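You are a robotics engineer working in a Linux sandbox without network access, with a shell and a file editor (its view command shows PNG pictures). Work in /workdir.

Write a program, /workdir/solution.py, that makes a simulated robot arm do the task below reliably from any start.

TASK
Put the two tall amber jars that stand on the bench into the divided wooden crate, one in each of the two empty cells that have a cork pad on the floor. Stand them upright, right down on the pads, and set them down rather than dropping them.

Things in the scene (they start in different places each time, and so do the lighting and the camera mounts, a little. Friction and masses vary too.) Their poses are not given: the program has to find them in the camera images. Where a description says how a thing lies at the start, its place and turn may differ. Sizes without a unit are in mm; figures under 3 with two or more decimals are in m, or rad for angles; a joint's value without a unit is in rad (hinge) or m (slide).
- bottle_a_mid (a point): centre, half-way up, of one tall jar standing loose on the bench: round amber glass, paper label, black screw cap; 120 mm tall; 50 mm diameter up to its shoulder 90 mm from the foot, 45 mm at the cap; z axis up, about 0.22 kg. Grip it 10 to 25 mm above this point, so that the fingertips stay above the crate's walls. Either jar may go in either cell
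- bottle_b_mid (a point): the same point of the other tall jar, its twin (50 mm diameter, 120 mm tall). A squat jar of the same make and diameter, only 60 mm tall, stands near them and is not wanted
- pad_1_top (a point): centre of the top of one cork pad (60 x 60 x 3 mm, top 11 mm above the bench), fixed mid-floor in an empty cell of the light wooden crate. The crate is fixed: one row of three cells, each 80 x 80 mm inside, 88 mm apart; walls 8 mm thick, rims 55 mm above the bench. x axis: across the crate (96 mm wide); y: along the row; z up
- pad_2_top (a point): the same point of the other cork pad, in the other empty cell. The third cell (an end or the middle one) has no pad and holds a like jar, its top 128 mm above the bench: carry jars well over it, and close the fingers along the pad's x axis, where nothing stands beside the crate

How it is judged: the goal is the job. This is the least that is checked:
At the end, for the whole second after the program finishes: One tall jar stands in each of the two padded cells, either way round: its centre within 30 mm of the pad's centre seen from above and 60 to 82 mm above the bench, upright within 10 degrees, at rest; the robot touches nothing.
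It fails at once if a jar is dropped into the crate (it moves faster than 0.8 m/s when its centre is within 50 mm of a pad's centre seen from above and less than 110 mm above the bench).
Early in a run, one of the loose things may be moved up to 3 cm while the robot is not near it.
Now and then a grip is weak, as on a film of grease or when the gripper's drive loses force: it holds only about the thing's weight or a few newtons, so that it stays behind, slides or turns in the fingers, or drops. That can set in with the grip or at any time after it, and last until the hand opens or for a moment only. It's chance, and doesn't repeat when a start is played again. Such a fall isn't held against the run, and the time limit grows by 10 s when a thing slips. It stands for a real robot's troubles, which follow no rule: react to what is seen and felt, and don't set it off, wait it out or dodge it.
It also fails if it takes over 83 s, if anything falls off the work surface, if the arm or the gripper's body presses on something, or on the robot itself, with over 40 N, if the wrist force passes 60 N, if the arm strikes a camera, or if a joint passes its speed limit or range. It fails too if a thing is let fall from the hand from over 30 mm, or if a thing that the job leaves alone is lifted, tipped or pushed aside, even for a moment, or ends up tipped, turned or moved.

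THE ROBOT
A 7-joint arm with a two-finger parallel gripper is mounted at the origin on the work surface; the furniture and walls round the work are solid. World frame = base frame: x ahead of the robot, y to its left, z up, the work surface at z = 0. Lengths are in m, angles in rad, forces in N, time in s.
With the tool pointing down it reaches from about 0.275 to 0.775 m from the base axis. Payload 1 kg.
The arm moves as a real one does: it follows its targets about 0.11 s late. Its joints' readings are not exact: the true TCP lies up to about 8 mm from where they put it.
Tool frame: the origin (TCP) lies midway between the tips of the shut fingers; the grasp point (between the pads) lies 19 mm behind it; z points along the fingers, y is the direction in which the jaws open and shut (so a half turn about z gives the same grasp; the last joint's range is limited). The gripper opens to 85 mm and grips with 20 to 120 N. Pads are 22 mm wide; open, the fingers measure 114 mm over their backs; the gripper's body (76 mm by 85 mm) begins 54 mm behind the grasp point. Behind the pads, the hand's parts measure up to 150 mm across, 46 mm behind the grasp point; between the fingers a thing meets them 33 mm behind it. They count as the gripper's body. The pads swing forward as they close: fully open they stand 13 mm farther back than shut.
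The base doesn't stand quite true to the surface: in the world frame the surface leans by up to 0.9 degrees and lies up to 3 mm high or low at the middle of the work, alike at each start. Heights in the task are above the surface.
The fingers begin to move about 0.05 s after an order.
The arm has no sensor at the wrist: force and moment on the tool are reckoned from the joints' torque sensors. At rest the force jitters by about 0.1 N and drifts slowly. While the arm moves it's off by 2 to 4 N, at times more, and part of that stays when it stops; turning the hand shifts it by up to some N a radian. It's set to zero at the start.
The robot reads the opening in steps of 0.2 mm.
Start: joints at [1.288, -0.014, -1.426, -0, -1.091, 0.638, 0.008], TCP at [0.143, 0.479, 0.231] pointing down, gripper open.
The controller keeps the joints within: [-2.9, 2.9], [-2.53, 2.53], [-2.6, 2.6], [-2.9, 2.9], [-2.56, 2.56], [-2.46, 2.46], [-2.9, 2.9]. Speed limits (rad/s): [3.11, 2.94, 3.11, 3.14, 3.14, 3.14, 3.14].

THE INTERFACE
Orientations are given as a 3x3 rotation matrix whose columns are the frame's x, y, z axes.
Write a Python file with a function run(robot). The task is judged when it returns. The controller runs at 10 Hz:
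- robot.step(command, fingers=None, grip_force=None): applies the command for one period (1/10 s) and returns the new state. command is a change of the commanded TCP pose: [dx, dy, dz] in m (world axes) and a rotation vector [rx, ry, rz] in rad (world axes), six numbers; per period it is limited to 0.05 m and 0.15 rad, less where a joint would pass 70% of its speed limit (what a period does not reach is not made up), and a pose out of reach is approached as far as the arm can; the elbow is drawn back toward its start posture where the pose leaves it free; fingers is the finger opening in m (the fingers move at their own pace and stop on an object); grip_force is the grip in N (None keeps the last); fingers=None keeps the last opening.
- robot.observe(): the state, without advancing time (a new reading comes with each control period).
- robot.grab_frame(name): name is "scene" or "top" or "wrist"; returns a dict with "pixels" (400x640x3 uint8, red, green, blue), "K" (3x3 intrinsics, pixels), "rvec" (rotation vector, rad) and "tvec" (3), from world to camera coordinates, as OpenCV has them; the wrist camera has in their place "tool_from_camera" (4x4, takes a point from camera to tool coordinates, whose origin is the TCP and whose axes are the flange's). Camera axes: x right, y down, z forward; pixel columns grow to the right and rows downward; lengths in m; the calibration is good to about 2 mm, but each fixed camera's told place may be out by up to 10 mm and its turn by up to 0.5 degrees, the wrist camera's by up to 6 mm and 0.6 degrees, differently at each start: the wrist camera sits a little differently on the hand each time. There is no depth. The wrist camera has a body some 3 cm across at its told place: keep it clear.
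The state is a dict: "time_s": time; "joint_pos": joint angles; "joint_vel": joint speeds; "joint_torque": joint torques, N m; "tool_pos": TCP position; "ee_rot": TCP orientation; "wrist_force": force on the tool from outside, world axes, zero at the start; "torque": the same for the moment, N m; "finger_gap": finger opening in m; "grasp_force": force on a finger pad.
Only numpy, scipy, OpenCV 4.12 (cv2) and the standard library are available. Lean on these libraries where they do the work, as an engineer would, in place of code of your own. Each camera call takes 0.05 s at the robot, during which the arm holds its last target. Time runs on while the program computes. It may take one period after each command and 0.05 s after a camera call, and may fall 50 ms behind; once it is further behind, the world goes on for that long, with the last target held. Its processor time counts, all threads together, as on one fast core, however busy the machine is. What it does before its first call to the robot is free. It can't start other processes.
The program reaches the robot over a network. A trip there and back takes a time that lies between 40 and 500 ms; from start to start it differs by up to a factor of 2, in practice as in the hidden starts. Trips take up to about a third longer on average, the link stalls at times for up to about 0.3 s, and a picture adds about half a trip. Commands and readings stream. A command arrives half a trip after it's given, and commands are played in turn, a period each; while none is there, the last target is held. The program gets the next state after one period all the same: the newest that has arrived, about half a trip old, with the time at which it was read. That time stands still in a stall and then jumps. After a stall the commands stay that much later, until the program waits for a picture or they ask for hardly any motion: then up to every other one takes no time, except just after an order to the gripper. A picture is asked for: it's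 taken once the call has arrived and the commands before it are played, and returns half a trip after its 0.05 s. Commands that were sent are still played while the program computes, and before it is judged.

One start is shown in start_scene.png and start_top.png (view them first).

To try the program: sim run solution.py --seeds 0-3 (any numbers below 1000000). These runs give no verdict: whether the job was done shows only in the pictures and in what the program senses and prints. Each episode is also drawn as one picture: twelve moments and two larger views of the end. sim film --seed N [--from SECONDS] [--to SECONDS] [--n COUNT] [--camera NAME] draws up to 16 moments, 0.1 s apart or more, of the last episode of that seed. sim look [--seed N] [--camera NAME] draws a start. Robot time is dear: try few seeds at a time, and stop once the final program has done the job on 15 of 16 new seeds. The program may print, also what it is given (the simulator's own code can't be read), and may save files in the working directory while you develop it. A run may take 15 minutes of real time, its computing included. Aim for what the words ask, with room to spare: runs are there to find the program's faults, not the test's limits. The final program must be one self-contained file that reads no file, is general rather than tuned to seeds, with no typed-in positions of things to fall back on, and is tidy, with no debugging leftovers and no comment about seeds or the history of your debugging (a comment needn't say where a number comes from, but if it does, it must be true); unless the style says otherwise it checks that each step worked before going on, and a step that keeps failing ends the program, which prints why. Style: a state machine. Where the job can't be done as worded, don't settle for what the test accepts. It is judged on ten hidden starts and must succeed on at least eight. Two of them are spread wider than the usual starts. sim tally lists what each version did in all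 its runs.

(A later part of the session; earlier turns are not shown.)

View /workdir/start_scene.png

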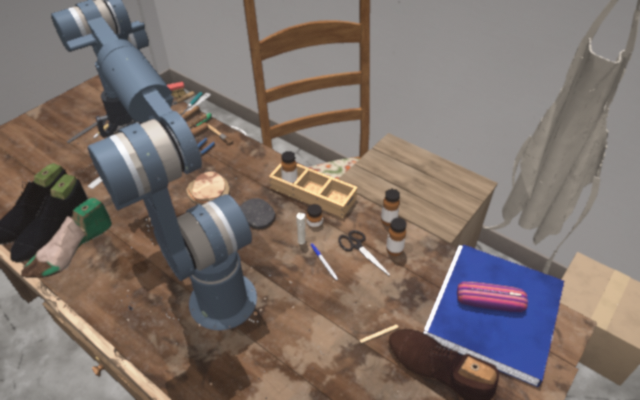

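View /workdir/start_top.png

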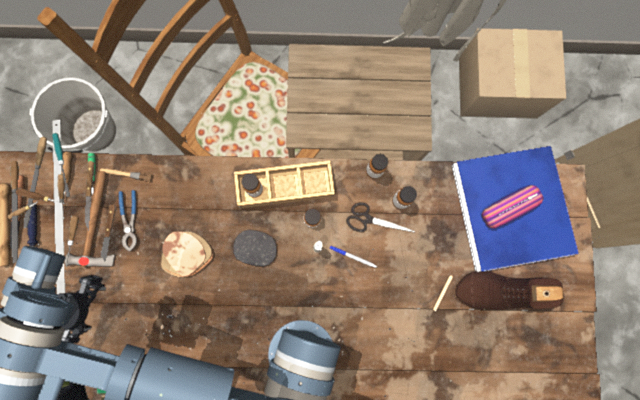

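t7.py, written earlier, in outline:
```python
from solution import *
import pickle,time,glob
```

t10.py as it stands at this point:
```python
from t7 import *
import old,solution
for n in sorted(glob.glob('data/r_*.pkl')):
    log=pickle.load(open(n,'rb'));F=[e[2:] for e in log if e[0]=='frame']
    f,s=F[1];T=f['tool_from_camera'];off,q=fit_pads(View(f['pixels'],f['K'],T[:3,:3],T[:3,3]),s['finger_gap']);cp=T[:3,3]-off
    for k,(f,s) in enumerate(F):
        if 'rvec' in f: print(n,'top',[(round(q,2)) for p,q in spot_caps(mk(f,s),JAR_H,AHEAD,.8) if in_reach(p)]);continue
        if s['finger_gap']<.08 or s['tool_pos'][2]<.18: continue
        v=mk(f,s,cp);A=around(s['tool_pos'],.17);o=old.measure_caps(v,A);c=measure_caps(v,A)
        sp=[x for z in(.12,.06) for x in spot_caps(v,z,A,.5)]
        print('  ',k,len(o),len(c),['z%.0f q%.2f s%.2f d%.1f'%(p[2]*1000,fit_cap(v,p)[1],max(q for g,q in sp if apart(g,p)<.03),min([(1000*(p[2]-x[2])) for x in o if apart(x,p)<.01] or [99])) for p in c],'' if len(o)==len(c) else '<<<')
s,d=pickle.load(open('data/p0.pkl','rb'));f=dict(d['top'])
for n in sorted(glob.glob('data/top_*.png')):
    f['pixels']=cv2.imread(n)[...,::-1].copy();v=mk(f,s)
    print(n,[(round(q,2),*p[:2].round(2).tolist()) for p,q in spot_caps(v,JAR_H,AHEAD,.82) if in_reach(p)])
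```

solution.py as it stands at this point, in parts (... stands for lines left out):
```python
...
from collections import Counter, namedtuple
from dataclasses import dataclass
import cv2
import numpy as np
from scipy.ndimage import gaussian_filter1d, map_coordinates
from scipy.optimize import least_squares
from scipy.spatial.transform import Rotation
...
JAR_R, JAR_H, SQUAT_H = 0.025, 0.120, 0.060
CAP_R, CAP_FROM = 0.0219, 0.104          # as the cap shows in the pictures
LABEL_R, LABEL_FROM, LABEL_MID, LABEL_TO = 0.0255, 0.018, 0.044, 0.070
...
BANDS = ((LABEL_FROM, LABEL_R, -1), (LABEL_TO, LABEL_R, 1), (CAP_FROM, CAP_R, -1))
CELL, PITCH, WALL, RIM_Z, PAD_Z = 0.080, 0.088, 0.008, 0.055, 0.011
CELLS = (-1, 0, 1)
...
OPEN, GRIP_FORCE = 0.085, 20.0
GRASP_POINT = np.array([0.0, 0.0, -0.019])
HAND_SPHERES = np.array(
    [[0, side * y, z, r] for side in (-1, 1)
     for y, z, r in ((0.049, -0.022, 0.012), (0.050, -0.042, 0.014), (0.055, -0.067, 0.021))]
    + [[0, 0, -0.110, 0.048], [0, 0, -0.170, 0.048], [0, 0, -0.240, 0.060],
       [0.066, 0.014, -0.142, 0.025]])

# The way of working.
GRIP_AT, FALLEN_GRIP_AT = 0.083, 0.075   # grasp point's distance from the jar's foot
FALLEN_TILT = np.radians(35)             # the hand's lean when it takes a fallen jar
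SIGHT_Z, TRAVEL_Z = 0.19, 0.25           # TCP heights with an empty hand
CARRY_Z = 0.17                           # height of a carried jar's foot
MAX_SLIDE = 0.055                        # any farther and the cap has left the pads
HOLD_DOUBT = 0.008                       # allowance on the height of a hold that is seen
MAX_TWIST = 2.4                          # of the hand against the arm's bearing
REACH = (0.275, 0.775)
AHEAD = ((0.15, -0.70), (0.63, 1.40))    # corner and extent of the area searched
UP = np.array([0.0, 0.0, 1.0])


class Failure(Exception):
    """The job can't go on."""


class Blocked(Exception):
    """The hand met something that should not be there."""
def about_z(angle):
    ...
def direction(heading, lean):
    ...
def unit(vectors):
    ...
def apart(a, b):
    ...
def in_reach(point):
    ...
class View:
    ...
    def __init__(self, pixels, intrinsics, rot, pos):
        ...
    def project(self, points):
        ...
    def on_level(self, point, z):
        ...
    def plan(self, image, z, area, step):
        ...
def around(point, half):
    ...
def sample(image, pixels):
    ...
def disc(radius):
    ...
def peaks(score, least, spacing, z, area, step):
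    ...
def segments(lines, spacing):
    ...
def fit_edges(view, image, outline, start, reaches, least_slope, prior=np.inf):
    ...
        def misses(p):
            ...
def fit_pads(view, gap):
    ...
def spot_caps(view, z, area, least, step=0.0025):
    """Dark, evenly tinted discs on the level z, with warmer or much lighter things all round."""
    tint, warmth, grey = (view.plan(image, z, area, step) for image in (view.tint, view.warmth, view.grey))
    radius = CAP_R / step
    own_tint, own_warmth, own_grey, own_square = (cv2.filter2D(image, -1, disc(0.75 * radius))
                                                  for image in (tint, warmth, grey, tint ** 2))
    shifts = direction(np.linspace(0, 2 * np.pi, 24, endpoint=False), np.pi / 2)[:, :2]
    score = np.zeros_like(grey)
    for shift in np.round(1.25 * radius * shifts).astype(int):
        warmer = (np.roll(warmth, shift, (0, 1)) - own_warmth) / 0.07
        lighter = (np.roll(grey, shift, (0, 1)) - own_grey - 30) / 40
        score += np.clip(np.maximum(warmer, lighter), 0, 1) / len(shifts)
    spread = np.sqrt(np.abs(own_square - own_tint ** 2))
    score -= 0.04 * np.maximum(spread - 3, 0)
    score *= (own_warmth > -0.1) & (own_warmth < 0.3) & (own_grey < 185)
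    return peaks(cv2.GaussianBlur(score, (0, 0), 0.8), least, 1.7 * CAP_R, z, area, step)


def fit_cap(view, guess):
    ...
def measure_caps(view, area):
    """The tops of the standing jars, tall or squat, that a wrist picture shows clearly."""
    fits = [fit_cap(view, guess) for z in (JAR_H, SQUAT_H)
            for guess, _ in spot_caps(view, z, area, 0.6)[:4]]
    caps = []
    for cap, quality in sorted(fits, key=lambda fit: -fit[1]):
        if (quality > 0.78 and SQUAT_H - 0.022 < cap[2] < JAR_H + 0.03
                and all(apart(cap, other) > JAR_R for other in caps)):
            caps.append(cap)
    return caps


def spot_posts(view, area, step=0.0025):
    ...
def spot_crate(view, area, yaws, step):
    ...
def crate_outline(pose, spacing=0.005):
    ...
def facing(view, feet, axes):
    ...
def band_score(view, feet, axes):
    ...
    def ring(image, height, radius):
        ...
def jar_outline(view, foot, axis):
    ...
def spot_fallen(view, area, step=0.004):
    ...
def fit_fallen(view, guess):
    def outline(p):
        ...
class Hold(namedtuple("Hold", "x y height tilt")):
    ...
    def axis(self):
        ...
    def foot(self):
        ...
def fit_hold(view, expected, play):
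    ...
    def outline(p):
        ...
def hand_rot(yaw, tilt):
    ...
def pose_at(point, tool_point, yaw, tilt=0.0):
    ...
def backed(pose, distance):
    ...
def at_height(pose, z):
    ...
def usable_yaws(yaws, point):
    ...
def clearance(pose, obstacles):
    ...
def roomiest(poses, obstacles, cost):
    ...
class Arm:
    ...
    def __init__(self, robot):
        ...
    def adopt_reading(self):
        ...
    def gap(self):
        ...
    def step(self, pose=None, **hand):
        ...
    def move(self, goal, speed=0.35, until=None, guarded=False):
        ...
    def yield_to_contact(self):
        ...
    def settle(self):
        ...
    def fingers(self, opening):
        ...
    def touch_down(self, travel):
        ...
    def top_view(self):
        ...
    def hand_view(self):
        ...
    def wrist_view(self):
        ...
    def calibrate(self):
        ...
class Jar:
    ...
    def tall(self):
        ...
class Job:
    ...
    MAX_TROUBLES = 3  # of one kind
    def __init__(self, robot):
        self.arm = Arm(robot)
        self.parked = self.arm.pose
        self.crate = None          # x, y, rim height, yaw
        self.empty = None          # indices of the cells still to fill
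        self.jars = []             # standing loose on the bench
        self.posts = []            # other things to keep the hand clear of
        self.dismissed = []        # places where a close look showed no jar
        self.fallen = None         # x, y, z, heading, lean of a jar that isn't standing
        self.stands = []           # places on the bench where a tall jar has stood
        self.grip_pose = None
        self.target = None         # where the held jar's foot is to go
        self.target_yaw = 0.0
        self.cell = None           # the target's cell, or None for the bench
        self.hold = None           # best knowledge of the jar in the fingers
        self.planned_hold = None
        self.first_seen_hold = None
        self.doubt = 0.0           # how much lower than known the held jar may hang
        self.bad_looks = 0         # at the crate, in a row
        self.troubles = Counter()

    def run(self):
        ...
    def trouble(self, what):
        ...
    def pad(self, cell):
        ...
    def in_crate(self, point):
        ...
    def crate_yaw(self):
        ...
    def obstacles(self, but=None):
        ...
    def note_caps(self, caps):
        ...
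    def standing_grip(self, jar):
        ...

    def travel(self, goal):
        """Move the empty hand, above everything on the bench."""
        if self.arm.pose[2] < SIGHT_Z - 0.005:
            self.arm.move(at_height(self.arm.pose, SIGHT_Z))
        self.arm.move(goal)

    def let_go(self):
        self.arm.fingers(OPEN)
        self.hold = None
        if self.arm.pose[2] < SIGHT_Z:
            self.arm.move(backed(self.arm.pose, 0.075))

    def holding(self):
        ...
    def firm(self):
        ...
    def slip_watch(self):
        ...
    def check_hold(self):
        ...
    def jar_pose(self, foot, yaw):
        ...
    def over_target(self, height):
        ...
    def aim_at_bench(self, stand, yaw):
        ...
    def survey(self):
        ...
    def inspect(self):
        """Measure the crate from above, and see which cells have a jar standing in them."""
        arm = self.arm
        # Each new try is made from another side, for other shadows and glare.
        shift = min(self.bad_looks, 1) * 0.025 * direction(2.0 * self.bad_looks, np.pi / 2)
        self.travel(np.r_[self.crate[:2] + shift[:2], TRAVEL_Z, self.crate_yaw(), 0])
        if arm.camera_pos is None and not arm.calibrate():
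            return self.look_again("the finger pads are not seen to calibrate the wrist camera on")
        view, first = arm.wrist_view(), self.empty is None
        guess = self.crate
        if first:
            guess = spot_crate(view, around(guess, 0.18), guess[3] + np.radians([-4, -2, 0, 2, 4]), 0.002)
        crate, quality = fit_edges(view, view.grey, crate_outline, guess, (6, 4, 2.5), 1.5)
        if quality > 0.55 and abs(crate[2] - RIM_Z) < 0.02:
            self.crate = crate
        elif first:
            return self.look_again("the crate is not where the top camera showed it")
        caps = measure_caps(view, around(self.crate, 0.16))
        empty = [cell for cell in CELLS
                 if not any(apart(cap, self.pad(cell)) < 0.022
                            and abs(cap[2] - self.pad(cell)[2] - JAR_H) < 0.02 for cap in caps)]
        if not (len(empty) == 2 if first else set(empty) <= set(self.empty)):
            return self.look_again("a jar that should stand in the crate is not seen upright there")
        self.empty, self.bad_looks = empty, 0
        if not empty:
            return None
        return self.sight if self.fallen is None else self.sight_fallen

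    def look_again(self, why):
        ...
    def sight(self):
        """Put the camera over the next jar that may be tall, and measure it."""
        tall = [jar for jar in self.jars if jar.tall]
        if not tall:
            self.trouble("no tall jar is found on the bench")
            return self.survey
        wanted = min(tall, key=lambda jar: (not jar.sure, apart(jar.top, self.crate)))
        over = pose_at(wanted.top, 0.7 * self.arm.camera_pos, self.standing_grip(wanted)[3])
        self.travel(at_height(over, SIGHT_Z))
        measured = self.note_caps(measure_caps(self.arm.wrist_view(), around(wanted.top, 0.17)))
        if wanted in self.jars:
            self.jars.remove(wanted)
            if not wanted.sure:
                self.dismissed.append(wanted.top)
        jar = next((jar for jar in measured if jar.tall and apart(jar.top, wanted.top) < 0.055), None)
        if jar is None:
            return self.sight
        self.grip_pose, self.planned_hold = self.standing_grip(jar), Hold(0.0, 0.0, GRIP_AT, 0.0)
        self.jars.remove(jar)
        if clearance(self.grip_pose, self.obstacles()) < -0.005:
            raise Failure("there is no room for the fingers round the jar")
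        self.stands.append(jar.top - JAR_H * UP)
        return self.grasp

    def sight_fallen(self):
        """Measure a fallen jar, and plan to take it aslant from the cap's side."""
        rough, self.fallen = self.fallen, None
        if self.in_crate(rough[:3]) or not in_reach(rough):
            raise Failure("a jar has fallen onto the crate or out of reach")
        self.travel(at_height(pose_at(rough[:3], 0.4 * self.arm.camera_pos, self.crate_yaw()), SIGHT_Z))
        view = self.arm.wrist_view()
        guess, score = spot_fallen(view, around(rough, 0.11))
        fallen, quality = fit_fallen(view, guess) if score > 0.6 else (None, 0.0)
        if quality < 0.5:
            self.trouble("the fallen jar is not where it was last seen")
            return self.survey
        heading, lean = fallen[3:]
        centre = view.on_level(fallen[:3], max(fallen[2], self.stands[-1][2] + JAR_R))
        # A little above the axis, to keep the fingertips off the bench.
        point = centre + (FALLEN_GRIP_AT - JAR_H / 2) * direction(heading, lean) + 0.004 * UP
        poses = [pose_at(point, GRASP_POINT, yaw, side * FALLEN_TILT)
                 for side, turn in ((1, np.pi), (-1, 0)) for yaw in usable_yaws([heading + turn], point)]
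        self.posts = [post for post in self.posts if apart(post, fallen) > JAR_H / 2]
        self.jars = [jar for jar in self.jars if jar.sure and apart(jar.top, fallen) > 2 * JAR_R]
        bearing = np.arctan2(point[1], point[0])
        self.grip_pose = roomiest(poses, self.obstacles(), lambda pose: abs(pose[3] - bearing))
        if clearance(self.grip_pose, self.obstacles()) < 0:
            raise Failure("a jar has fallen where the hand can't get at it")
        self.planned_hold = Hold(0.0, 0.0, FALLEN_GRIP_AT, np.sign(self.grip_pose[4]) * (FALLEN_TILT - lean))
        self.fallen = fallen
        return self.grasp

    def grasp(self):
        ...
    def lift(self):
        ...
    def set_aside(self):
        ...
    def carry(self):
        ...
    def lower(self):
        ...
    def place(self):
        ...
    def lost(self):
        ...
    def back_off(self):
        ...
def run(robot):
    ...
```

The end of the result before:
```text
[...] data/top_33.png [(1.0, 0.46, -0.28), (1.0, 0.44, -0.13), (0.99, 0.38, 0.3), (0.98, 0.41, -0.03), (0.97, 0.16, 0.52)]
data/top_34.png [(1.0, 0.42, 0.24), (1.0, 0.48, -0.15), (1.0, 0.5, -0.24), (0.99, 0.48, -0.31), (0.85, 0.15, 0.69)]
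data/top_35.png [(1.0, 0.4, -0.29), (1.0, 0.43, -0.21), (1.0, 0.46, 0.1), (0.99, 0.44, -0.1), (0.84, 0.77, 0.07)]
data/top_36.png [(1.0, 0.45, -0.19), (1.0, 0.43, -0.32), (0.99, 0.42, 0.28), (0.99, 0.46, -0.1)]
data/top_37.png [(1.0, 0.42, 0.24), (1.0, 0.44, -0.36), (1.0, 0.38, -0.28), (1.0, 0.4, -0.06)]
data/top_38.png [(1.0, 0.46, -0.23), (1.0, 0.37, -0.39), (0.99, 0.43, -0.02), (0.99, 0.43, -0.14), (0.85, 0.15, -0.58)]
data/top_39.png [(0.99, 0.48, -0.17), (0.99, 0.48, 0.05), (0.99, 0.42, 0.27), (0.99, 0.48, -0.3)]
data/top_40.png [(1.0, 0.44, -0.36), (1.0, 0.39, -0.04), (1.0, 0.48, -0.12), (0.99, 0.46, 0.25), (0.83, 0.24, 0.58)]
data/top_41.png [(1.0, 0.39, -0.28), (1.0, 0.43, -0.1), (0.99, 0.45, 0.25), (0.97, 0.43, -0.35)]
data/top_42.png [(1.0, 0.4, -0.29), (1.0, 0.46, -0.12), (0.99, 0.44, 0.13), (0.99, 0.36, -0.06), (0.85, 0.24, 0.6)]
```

```bash
cd /workdir; cat > drop.py <<'E'

class Job(Job):
    n = 0
    def lift(self):
        nxt = super().lift(); arm = self.arm
        if nxt == self.carry and self.n < 2:
            self.n += 1
            shift = np.array([-.03, .03, 0, 0, 0]) if self.n == 1 else 0
            arm.move(arm.pose + shift); arm.move(self.grip_pose + shift + [0, 0, .003, 0, 0]); arm.settle(); arm.fingers(.07)
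            arm.move(at_height(arm.pose, .24 if self.n == 1 else .14))
            if self.n == 1: arm.move(arm.pose + [0, .06, 0, 0, 0])
            arm.fingers(.049); arm.step(fingers=0.)
        return nxt
E
cat solution.py drop.py wrap.py > dev.py; sim run dev.py --seeds 38
```

```text
seed 38: ran (62.71 s, 1.84 s of it while the program computed)
  peaks (forces smoothed over 0.04 s; joint_speed as a share of its limit): {'wrist_N': 13.01, 'joint_speed': 0.33}
  printed:
      0.0 s  survey
      0.0 s  inspect
      3.6 s  sight
      5.6 s  sight
      6.9 s  grasp
      9.4 s  lift
     13.9 s  carry
             the jar slid as it was carried
     14.6 s  lost
     15.3 s  survey
     19.1 s  inspect
     22.2 s  sight
     24.2 s  grasp
     26.8 s  lift
     29.7 s  carry
             the jar slid as it was raised
     30.4 s  lost
     31.8 s  sight
     32.9 s  grasp
     35.5 s  lift
     36.4 s  carry
     39.0 s  lower
     40.2 s  place
     43.7 s  inspect
     45.5 s  sight
     48.3 s  grasp
     50.9 s  lift
     51.7 s  carry
     54.7 s  lower
     56.2 s  place
     59.6 s  inspect
    Both tall jars stand in the crate.
    saved data/r_013.pkl
seed 38 drawn, picture: /workdir/pics/film_27_38.png
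1 run
```

```bash
cd /workdir; md5sum solution.py; sim run solution.py --seeds 200-207 > a.log; grep -v -E ' s  (survey|inspect|sight|grasp|lift|carry|lower|place)$|printed:|drawn' a.log
```

```text
171004a9ab9d567976718a135093c50a  solution.py
seed 200: ran (35.21 s, 0.82 s of it while the program computed)
  peaks (forces smoothed over 0.04 s; joint_speed as a share of its limit): {'wrist_N': 13.13, 'joint_speed': 0.36}
    Both tall jars stand in the crate.
seed 201: ran (40.94 s, 1.5 s of it while the program computed)
  peaks (forces smoothed over 0.04 s; joint_speed as a share of its limit): {'wrist_N': 14.77, 'joint_speed': 0.27}
             the fingers did not get a firm grip
     23.0 s  lost
             a jar that should stand in the crate is not seen upright there
    Both tall jars stand in the crate.
seed 202: ran (37.15 s, 0.85 s of it while the program computed)
  peaks (forces smoothed over 0.04 s; joint_speed as a share of its limit): {'wrist_N': 15.21, 'joint_speed': 0.32}
    Both tall jars stand in the crate.
seed 203: ran (35.53 s, 1.18 s of it while the program computed)
  peaks (forces smoothed over 0.04 s; joint_speed as a share of its limit): {'wrist_N': 13.73, 'joint_speed': 0.32}
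    Both tall jars stand in the crate.
seed 204: ran (36.28 s, 0.82 s of it while the program computed)
  peaks (forces smoothed over 0.04 s; joint_speed as a share of its limit): {'wrist_N': 14.2, 'joint_speed': 0.29}
    Both tall jars stand in the crate.
seed 205: ran (37.48 s, 1.05 s of it while the program computed)
  peaks (forces smoothed over 0.04 s; joint_speed as a share of its limit): {'wrist_N': 13.69, 'joint_speed': 0.3}
    Both tall jars stand in the crate.
seed 206: ran (41.62 s, 1.3 s of it while the program computed)
  peaks (forces smoothed over 0.04 s; joint_speed as a share of its limit): {'wrist_N': 15.09, 'joint_speed': 0.38}
    Both tall jars stand in the crate.
seed 207: ran (38.03 s, 1.2 s of it while the program computed)
  peaks (forces smoothed over 0.04 s; joint_speed as a share of its limit): {'wrist_N': 14.93, 'joint_speed': 0.35}
    Both tall jars stand in the crate.
8 run
```

```bash
cd /workdir; sed -n '/seed 201: ran/,/seed 202: ran/p' a.log | tail -12; cat > ends.py <<'E'
import sys,re,cv2,numpy as np
P=re.findall(r'picture: (\S+)',open(sys.argv[1]).read())
ims=[cv2.resize(cv2.imread(p)[675:],None,fx=.8,fy=.8,interpolation=cv2.INTER_AREA) for p in P]
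cv2.imwrite('m.png',np.vstack([np.hstack(ims[i:i+2]) for i in range(0,len(ims),2)]))
E
python3 ends.py a.log
```

View /workdir/m.png

```text
     23.0 s  lost
     24.2 s  sight
     25.9 s  grasp
     28.6 s  lift
     29.5 s  carry
     31.8 s  lower
     33.1 s  place
     36.7 s  inspect
             a jar that should stand in the crate is not seen upright there
     38.4 s  inspect
    Both tall jars stand in the crate.
seed 202: ran (37.15 s, 0.85 s of it while the program computed)
```

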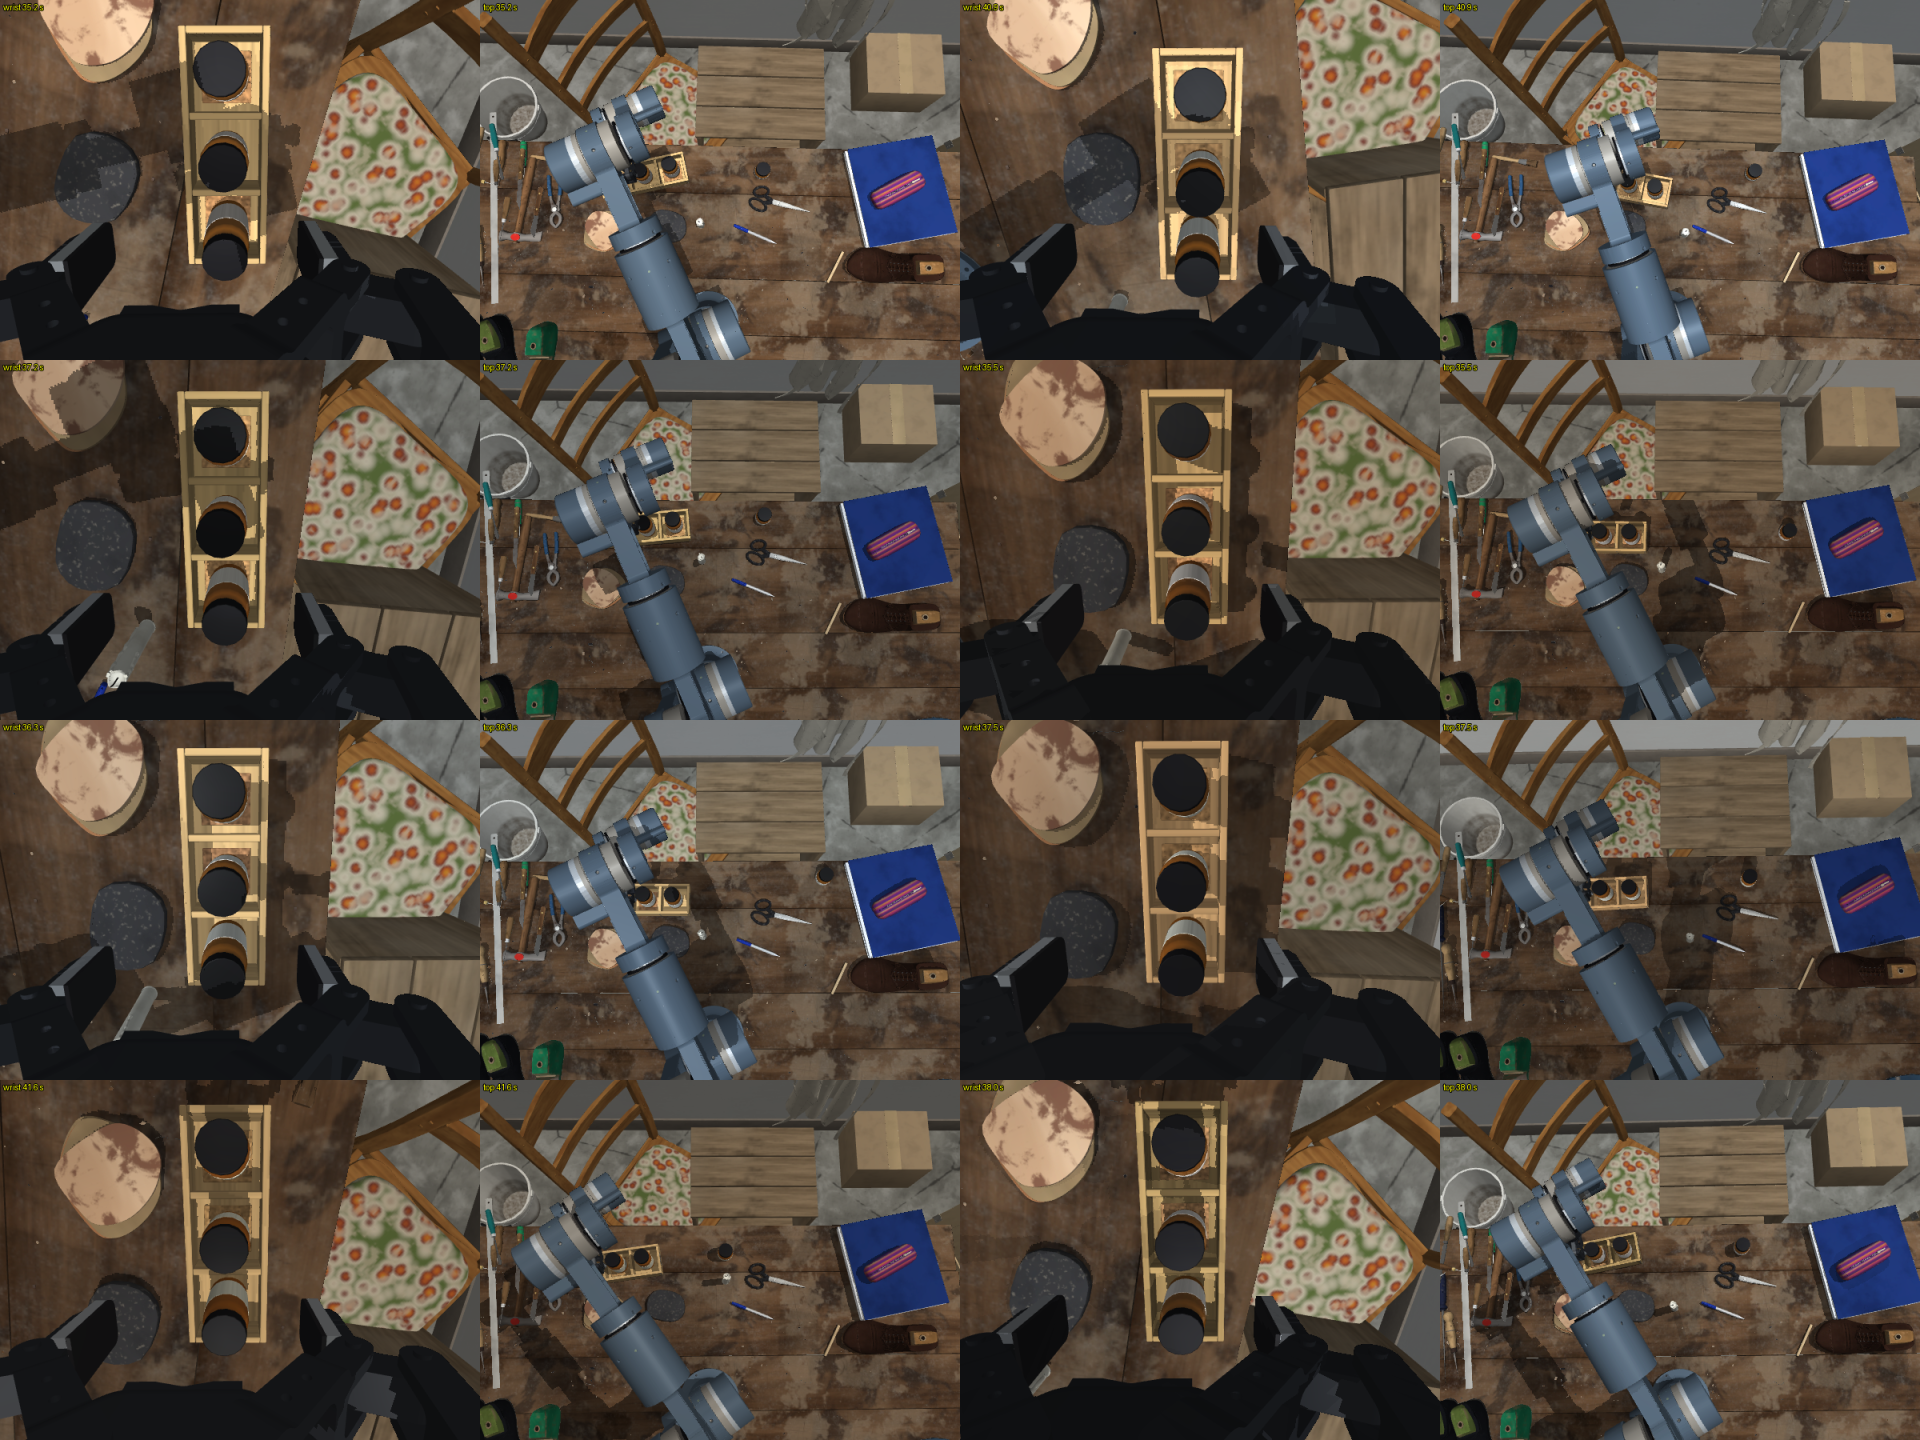

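```bash
cd /workdir; cat solution.py wrap.py > dev.py; sim run dev.py --seeds 201 | tail -9; cat > t11.py <<'E'
from t7 import *
log=pickle.load(open('data/r_014.pkl','rb'));F=[e[2:] for e in log if e[0]=='frame']
f,s=F[1];T=f['tool_from_camera'];off,q=fit_pads(View(f['pixels'],f['K'],T[:3,:3],T[:3,3]),s['finger_gap']);cp=T[:3,3]-off
for f,s in F[-2:]:
    if s['finger_gap']<.08: continue
    v=mk(f,s,cp);print(s['tool_pos'])
    for z in(.12,.06):
        for g,q in spot_caps(v,z,around(s['tool_pos'],.16),.4)[:7]:print(g,round(q,2),fit_cap(v,g))
cv2.imwrite('m.png',np.hstack([cv2.resize(f['pixels'][:,200:420,::-1],None,fx=2.5,fy=2.5) for f,s in F[-2:]]))
E
python3 t11.py
```

View /workdir/m.png

```text
     27.4 s  lower
     28.6 s  place
     32.0 s  inspect
             a jar that should stand in the crate is not seen upright there
     33.7 s  inspect
    Both tall jars stand in the crate.
    saved data/r_014.pkl
seed 201 drawn, picture: /workdir/pics/film_36_201.png
1 run
[0.4239 0.133  0.2514]
[0.4264 0.133  0.12  ] 0.99 (array([0.4255, 0.1317, 0.1237]), np.float64(1.0))
[0.4089 0.048  0.12  ] 0.98 (array([0.4077, 0.046 , 0.1218]), np.float64(1.0))
[ 0.3864 -0.027   0.12  ] 0.83 (array([ 0.39  , -0.0233,  0.1293]), np.float64(0.19444444444444445))
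[ 0.4664 -0.027   0.12  ] 0.78 (array([0.4692, 0.0713, 0.2671]), np.float64(0.25462962962962965))
[0.2639 0.048  0.12  ] 0.77 (array([0.2702, 0.0548, 0.1161]), np.float64(0.4027777777777778))
[ 0.2689 -0.0245  0.12  ] 0.77 (array([0.3746, 0.0801, 0.2831]), np.float64(0.2777777777777778))
[0.2889 0.0805 0.12  ] 0.75 (array([0.3022, 0.0859, 0.1563]), np.float64(0.3472222222222222))
[ 0.5314 -0.027   0.06  ] 0.8 (array([0.4912, 0.0602, 0.2015]), np.float64(0.1111111111111111))
[0.4214 0.118  0.06  ] 0.77 (array([0.4255, 0.1313, 0.1225]), np.float64(1.0))
[0.5639 0.1055 0.06  ] 0.74 (array([ 0.5896,  0.0829, -0.0049]), np.float64(0.4444444444444444))
[ 0.5014 -0.007   0.06  ] 0.69 (array([ 0.522 , -0.0931, -0.0648]), np.float64(0.4444444444444444))
[0.4439 0.2155 0.06  ] 0.68 (array([0.4403, 0.2184, 0.1233]), np.float64(1.0))
[0.2639 0.0655 0.06  ] 0.68 (array([ 0.2055,  0.0266, -0.0278]), np.float64(0.4444444444444444))
[ 0.2964 -0.0245  0.06  ] 0.67 (array([ 0.2437, -0.1019, -0.0545]), np.float64(0.5))
[0.4128 0.1561 0.2507]
[0.4403 0.2186 0.12  ] 1.0 (array([0.4403, 0.2184, 0.1238]), np.float64(1.0))
[0.4253 0.1311 0.12  ] 0.99 (array([0.4256, 0.1315, 0.1235]), np.float64(1.0))
[0.4078 0.0486 0.12  ] 0.97 (array([0.408 , 0.0457, 0.1218]), np.float64(1.0))
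[ 0.3753 -0.0039  0.12  ] 0.86 (array([0.3872, 0.0172, 0.1715]), np.float64(0.39622641509433965))
[0.5503 0.1336 0.12  ] 0.8 (array([0.5538, 0.1251, 0.1132]), np.float64(0.375))
[ 0.4553 -0.0039  0.12  ] 0.78 (array([0.4552, 0.141 , 0.3313]), np.float64(0.2777777777777778))
[0.2553 0.0736 0.12  ] 0.78 (array([0.261 , 0.0795, 0.1185]), np.float64(0.375))
[0.4428 0.2161 0.06  ] 0.86 (array([0.4403, 0.2184, 0.1238]), np.float64(1.0))
[0.4028 0.0161 0.06  ] 0.82 (array([0.4079, 0.0455, 0.1215]), np.float64(1.0))
[ 0.5203 -0.0039  0.06  ] 0.81 (array([ 0.542 , -0.0532, -0.036 ]), np.float64(0.2222222222222222))
[0.4903 0.0161 0.06  ] 0.71 (array([ 0.5106, -0.0698, -0.0657]), np.float64(0.4444444444444444))
[0.4228 0.1136 0.06  ] 0.71 (array([0.4257, 0.1304, 0.1205]), np.float64(1.0))
[0.2528 0.0911 0.06  ] 0.68 (array([ 0.1958,  0.0506, -0.0243]), np.float64(0.4722222222222222))
[0.5603 0.1161 0.06  ] 0.64 (array([0.5714, 0.1067, 0.0534]), np.float64(0.3888888888888889))
```

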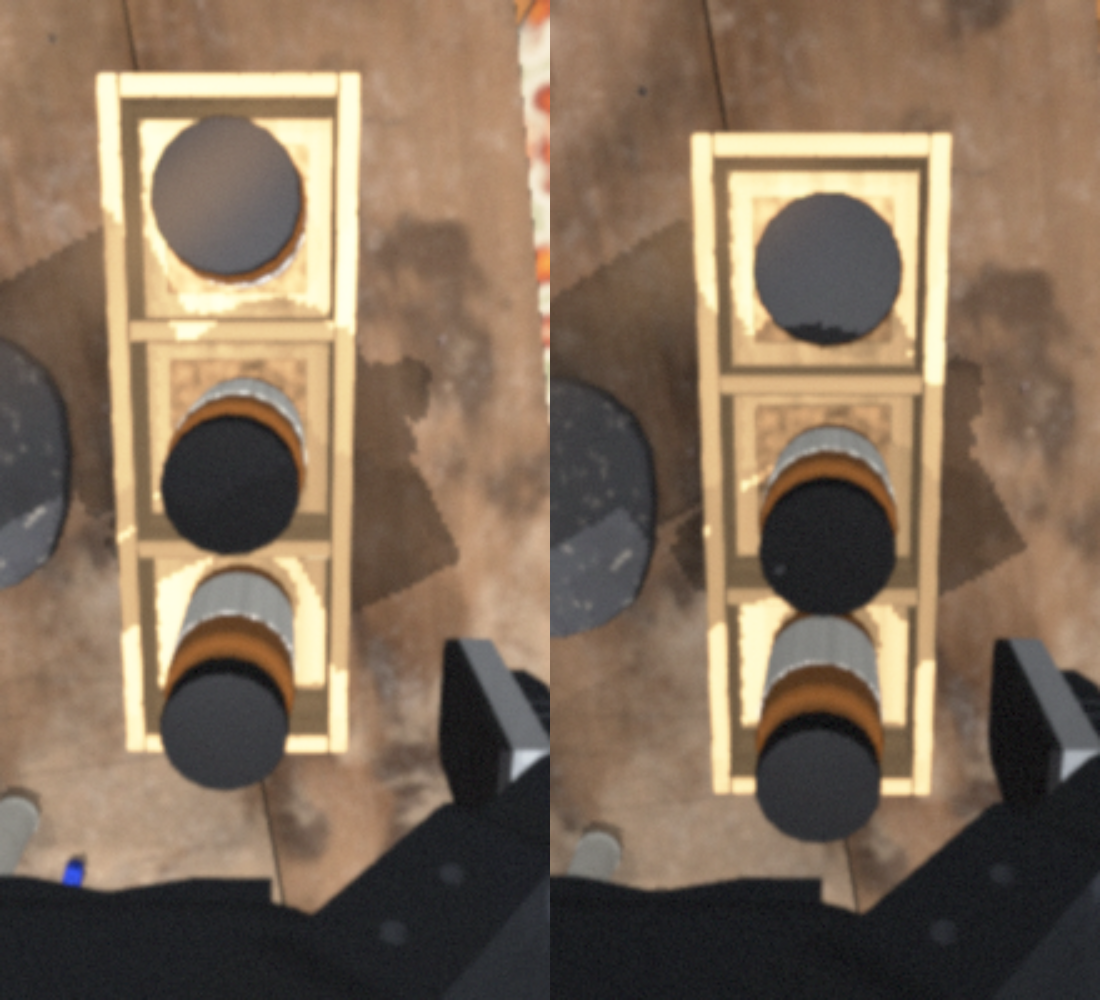

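```bash
cd /workdir; cp solution.py old.py; python3 - <<'E'
s=open('solution.py').read()
def rep(a,b):
    global s
    assert a in s,a
    s=s.replace(a,b)
rep("score -= 0.04 * np.maximum(spread - 3, 0)","score -= np.clip(0.04 * (spread - 3), 0, 0.2)  # bounded, as a highlight may tint part of a cap")
rep("spot_caps(view, z, area, 0.6)[:4]]","spot_caps(view, z, area, 0.6)[:8]]")
rep('''        # Each new try is made from another side, for other shadows and glare.
        shift = min(self.bad_looks, 1) * 0.025 * direction(2.0 * self.bad_looks, np.pi / 2)
        self.travel(np.r_[self.crate[:2] + shift[:2], TRAVEL_Z, self.crate_yaw(), 0])
''','''        self.travel(np.r_[(self.crate[:3] + self.sidestep())[:2], TRAVEL_Z, self.crate_yaw(), 0])
''')
rep('''    def let_go(self):''','''    def sidestep(self):
        """After a look that failed the next is from another side, for other shadows and glare."""
        return min(self.bad_looks, 1) * 0.025 * direction(2.0 * self.bad_looks, np.pi / 2)

    def let_go(self):''')
rep("self.bad_looks = 0         # at the crate, in a row","self.bad_looks = 0         # in a row, at the crate or at a jar")
rep("self.empty, self.bad_looks = empty, 0","self.empty, self.bad_looks = empty, 0")
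rep('''            self.trouble("no tall jar is found on the bench")
            return self.survey
''','''            self.trouble(NO_JAR)
            return self.scan if self.troubles[NO_JAR] % 2 else self.survey
''')
rep('''UP = np.array([0.0, 0.0, 1.0])
''','''UP = np.array([0.0, 0.0, 1.0])
NO_JAR = "no tall jar is found on the bench"
''')
rep("pose_at(wanted.top, 0.7 *","pose_at(wanted.top + self.sidestep(), 0.7 *")
rep('''        if wanted in self.jars:
            self.jars.remove(wanted)
            if not wanted.sure:
                self.dismissed.append(wanted.top)
''','''        if wanted in self.jars and wanted.sure and self.bad_looks < 2:
            self.bad_looks += 1
            return self.sight
        self.bad_looks = 0
        if wanted in self.jars:
            self.jars.remove(wanted)
            if not wanted.sure:
                self.dismissed.append(wanted.top)
''')
rep('''    def sight_fallen(self):''','''    def scan(self):
        """Look over the place of the known jars from high up, for one that has been missed."""
        middle = np.mean(self.stands + [jar.top for jar in self.jars] or [self.crate[:3]], axis=0)
        self.travel(np.r_[middle[:2], SCAN_Z, np.arctan2(middle[1], middle[0]), 0])
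        self.note_caps(measure_caps(self.arm.wrist_view(), around(middle, 0.35)))
        return self.sight

    def sight_fallen(self):''')
rep("SIGHT_Z, TRAVEL_Z = 0.19, 0.25           # TCP heights with an empty hand","SIGHT_Z, CRATE_Z, SCAN_Z = 0.19, 0.25, 0.33  # TCP heights for the wrist camera's views")
s=s.replace("TRAVEL_Z","CRATE_Z")
open('solution.py','w').write(s)
E
python3 t10.py > t10.log; grep '<<<' t10.log; grep top t10.log | cut -c1-170
cat > miss.py <<'E'

class Job(Job):
    def note_caps(self, caps):
        print('   caps', [c.round(3).tolist() for c in caps])
        if not self.troubles: caps = [c for c in caps if c[2] < .09 or c[1] > self.cut]
        return super().note_caps(caps)
    def survey(self):
        r = super().survey(); self.jars = [j for j in self.jars if j.sure]
        j = min(self.jars, key=lambda j: j.top[1]); self.jars.remove(j); self.cut = j.top[1] + .04
        self.jars.append(Jar(np.array([.40, .0, .12])))
        return r
E
cat solution.py miss.py wrap.py > dev.py; sim run dev.py --seeds 23
```

```text
   13 2 3 ['z124 q1.00 s0.99 d0.0', 'z122 q1.00 s0.98 d0.0', 'z124 q1.00 s0.79 d99.0'] <<<
data/r_000.pkl top [1.0, 1.0, 1.0, 1.0, 0.8]
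data/r_001.pkl top [1.0, 1.0, 0.99, 0.99]
data/r_002.pkl top [1.0, 1.0, 1.0, 1.0]
data/r_003.pkl top [1.0, 1.0, 1.0, 0.99, 0.84, 0.81]
data/r_004.pkl top [1.0, 1.0, 1.0, 1.0, 0.8]
data/r_005.pkl top [1.0, 1.0, 0.99, 0.99, 0.84, 0.83]
data/r_006.pkl top [1.0, 1.0, 1.0, 0.99]
data/r_007.pkl top [1.0, 1.0, 0.99, 0.99]
data/r_007.pkl top [1.0, 0.99, 0.99, 0.84]
data/r_008.pkl top [1.0, 1.0, 0.99, 0.99]
data/r_008.pkl top [1.0, 0.99, 0.99, 0.83]
data/r_009.pkl top [1.0, 1.0, 1.0, 1.0]
data/r_009.pkl top [1.0, 1.0, 1.0]
data/r_010.pkl top [1.0, 0.99, 0.99, 0.97]
data/r_011.pkl top [1.0, 1.0, 1.0, 1.0]
data/r_012.pkl top [1.0, 1.0, 0.99, 0.99, 0.82]
data/r_013.pkl top [1.0, 1.0, 1.0, 0.99, 0.84, 0.81]
data/r_013.pkl top [1.0, 1.0, 1.0, 0.99, 0.84, 0.83]
data/r_014.pkl top [1.0, 1.0, 1.0, 0.99]
data/top_10.png [(1.0, 0.45, -0.06), (0.99, 0.47, -0.16), (0.99, 0.41, 0.2), (0.99, 0.43, -0.26), (0.83, 0.77, 0.1)]
data/top_20.png [(1.0, 0.47, -0.16), (1.0, 0.48, -0.24), (0.99, 0.43, -0.32), (0.99, 0.43, 0.14), (0.86, 0.27, 0.46)]
data/top_21.png [(1.0, 0.41, 0.34), (1.0, 0.44, -0.34), (0.99, 0.4, 0.04), (0.99, 0.43, -0.19)]
data/top_22.png [(1.0, 0.44, -0.3), (0.99, 0.45, -0.22), (0.99, 0.44, 0.16), (0.98, 0.43, -0.06)]
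data/top_23.png [(1.0, 0.44, -0.28), (1.0, 0.44, 0.38), (1.0, 0.48, -0.13), (0.99, 0.46, -0.03)]
data/top_24.png [(1.0, 0.43, -0.03), (1.0, 0.49, -0.19), (0.99, 0.44, -0.3), (0.99, 0.46, 0.15)]
data/top_25.png [(1.0, 0.44, -0.24), (0.99, 0.44, -0.07), (0.99, 0.44, 0.15), (0.97, 0.36, -0.03)]
data/top_26.png [(1.0, 0.4, -0.05), (0.99, 0.48, -0.22), (0.99, 0.41, 0.35), (0.99, 0.47, -0.05)]
data/top_27.png [(1.0, 0.46, -0.16), (0.99, 0.42, -0.32), (0.99, 0.43, 0.15), (0.98, 0.45, -0.22)]
data/top_28.png [(1.0, 0.44, -0.19), (1.0, 0.46, 0.33), (1.0, 0.47, -0.29), (0.99, 0.4, 0.01)]
data/top_29.png [(1.0, 0.42, -0.3), (1.0, 0.44, -0.11), (0.99, 0.43, 0.28), (0.98, 0.45, -0.22), (0.86, 0.16, 0.69), (0.82, 0.26, 0.45)]
data/top_30.png [(1.0, 0.5, -0.12), (0.99, 0.44, -0.24), (0.99, 0.44, 0.06), (0.99, 0.45, -0.3), (0.88, 0.77, 0.06)]
data/top_31.png [(1.0, 0.46, -0.12), (0.99, 0.44, -0.32), (0.99, 0.48, -0.03), (0.99, 0.42, 0.31), (0.82, 0.76, 0.08)]
data/top_32.png [(1.0, 0.46, -0.13), (1.0, 0.4, 0.22), (0.99, 0.4, -0.22), (0.98, 0.44, -0.05), (0.85, 0.23, 0.51)]
data/top_33.png [(1.0, 0.46, -0.28), (1.0, 0.44, -0.13), (0.99, 0.38, 0.3), (0.99, 0.41, -0.03), (0.97, 0.16, 0.52)]
data/top_34.png [(1.0, 0.42, 0.24), (1.0, 0.48, -0.15), (1.0, 0.5, -0.24), (0.99, 0.48, -0.31), (0.85, 0.15, 0.69)]
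data/top_35.png [(1.0, 0.4, -0.29), (1.0, 0.43, -0.21), (1.0, 0.46, 0.1), (0.99, 0.44, -0.1), (0.84, 0.77, 0.07)]
data/top_36.png [(1.0, 0.45, -0.19), (1.0, 0.43, -0.32), (0.99, 0.42, 0.28), (0.99, 0.46, -0.1)]
data/top_37.png [(1.0, 0.42, 0.24), (1.0, 0.44, -0.36), (1.0, 0.38, -0.28), (1.0, 0.4, -0.06)]
data/top_38.png [(1.0, 0.46, -0.23), (1.0, 0.37, -0.39), (0.99, 0.43, -0.02), (0.99, 0.43, -0.14), (0.85, 0.15, -0.58), (0.82, 0.22, 0.59)]
data/top_39.png [(0.99, 0.48, -0.17), (0.99, 0.48, 0.05), (0.99, 0.42, 0.27), (0.99, 0.48, -0.3)]
data/top_40.png [(1.0, 0.44, -0.36), (1.0, 0.39, -0.04), (1.0, 0.48, -0.12), (0.99, 0.46, 0.25), (0.84, 0.24, 0.58)]
data/top_41.png [(1.0, 0.39, -0.28), (1.0, 0.43, -0.1), (0.99, 0.45, 0.25), (0.97, 0.43, -0.35)]
data/top_42.png [(1.0, 0.4, -0.29), (1.0, 0.46, -0.12), (0.99, 0.44, 0.13), (0.99, 0.36, -0.06), (0.85, 0.24, 0.6)]
seed 23: ran (42.98 s, 1.83 s of it while the program computed)
  peaks (forces smoothed over 0.04 s; joint_speed as a share of its limit): {'wrist_N': 12.31, 'joint_speed': 0.48}
  printed:
      0.0 s  survey
      0.0 s  inspect
      2.8 s  sight
       caps [[0.501, -0.054, 0.054]]
      4.9 s  sight
       caps [[0.502, -0.054, 0.055]]
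      6.0 s  sight
       caps [[0.502, -0.054, 0.054]]
      7.3 s  sight
       caps [[0.499, -0.167, 0.119]]
      9.0 s  grasp
     11.7 s  lift
     12.5 s  carry
     15.5 s  lower
     16.8 s  place
     20.4 s  inspect
     22.1 s  sight
             no tall jar is found on the bench
     22.1 s  scan
       caps [[0.474, -0.318, 0.119], [0.496, -0.053, 0.054]]
     25.0 s  sight
       caps [[0.476, -0.316, 0.121]]
     28.1 s  grasp
     30.8 s  lift
     31.7 s  carry
     34.9 s  lower
     36.2 s  place
     39.6 s  inspect
    Both tall jars stand in the crate.
    saved data/r_015.pkl
seed 23 drawn, picture: /workdir/pics/film_37_23.png
1 run
```

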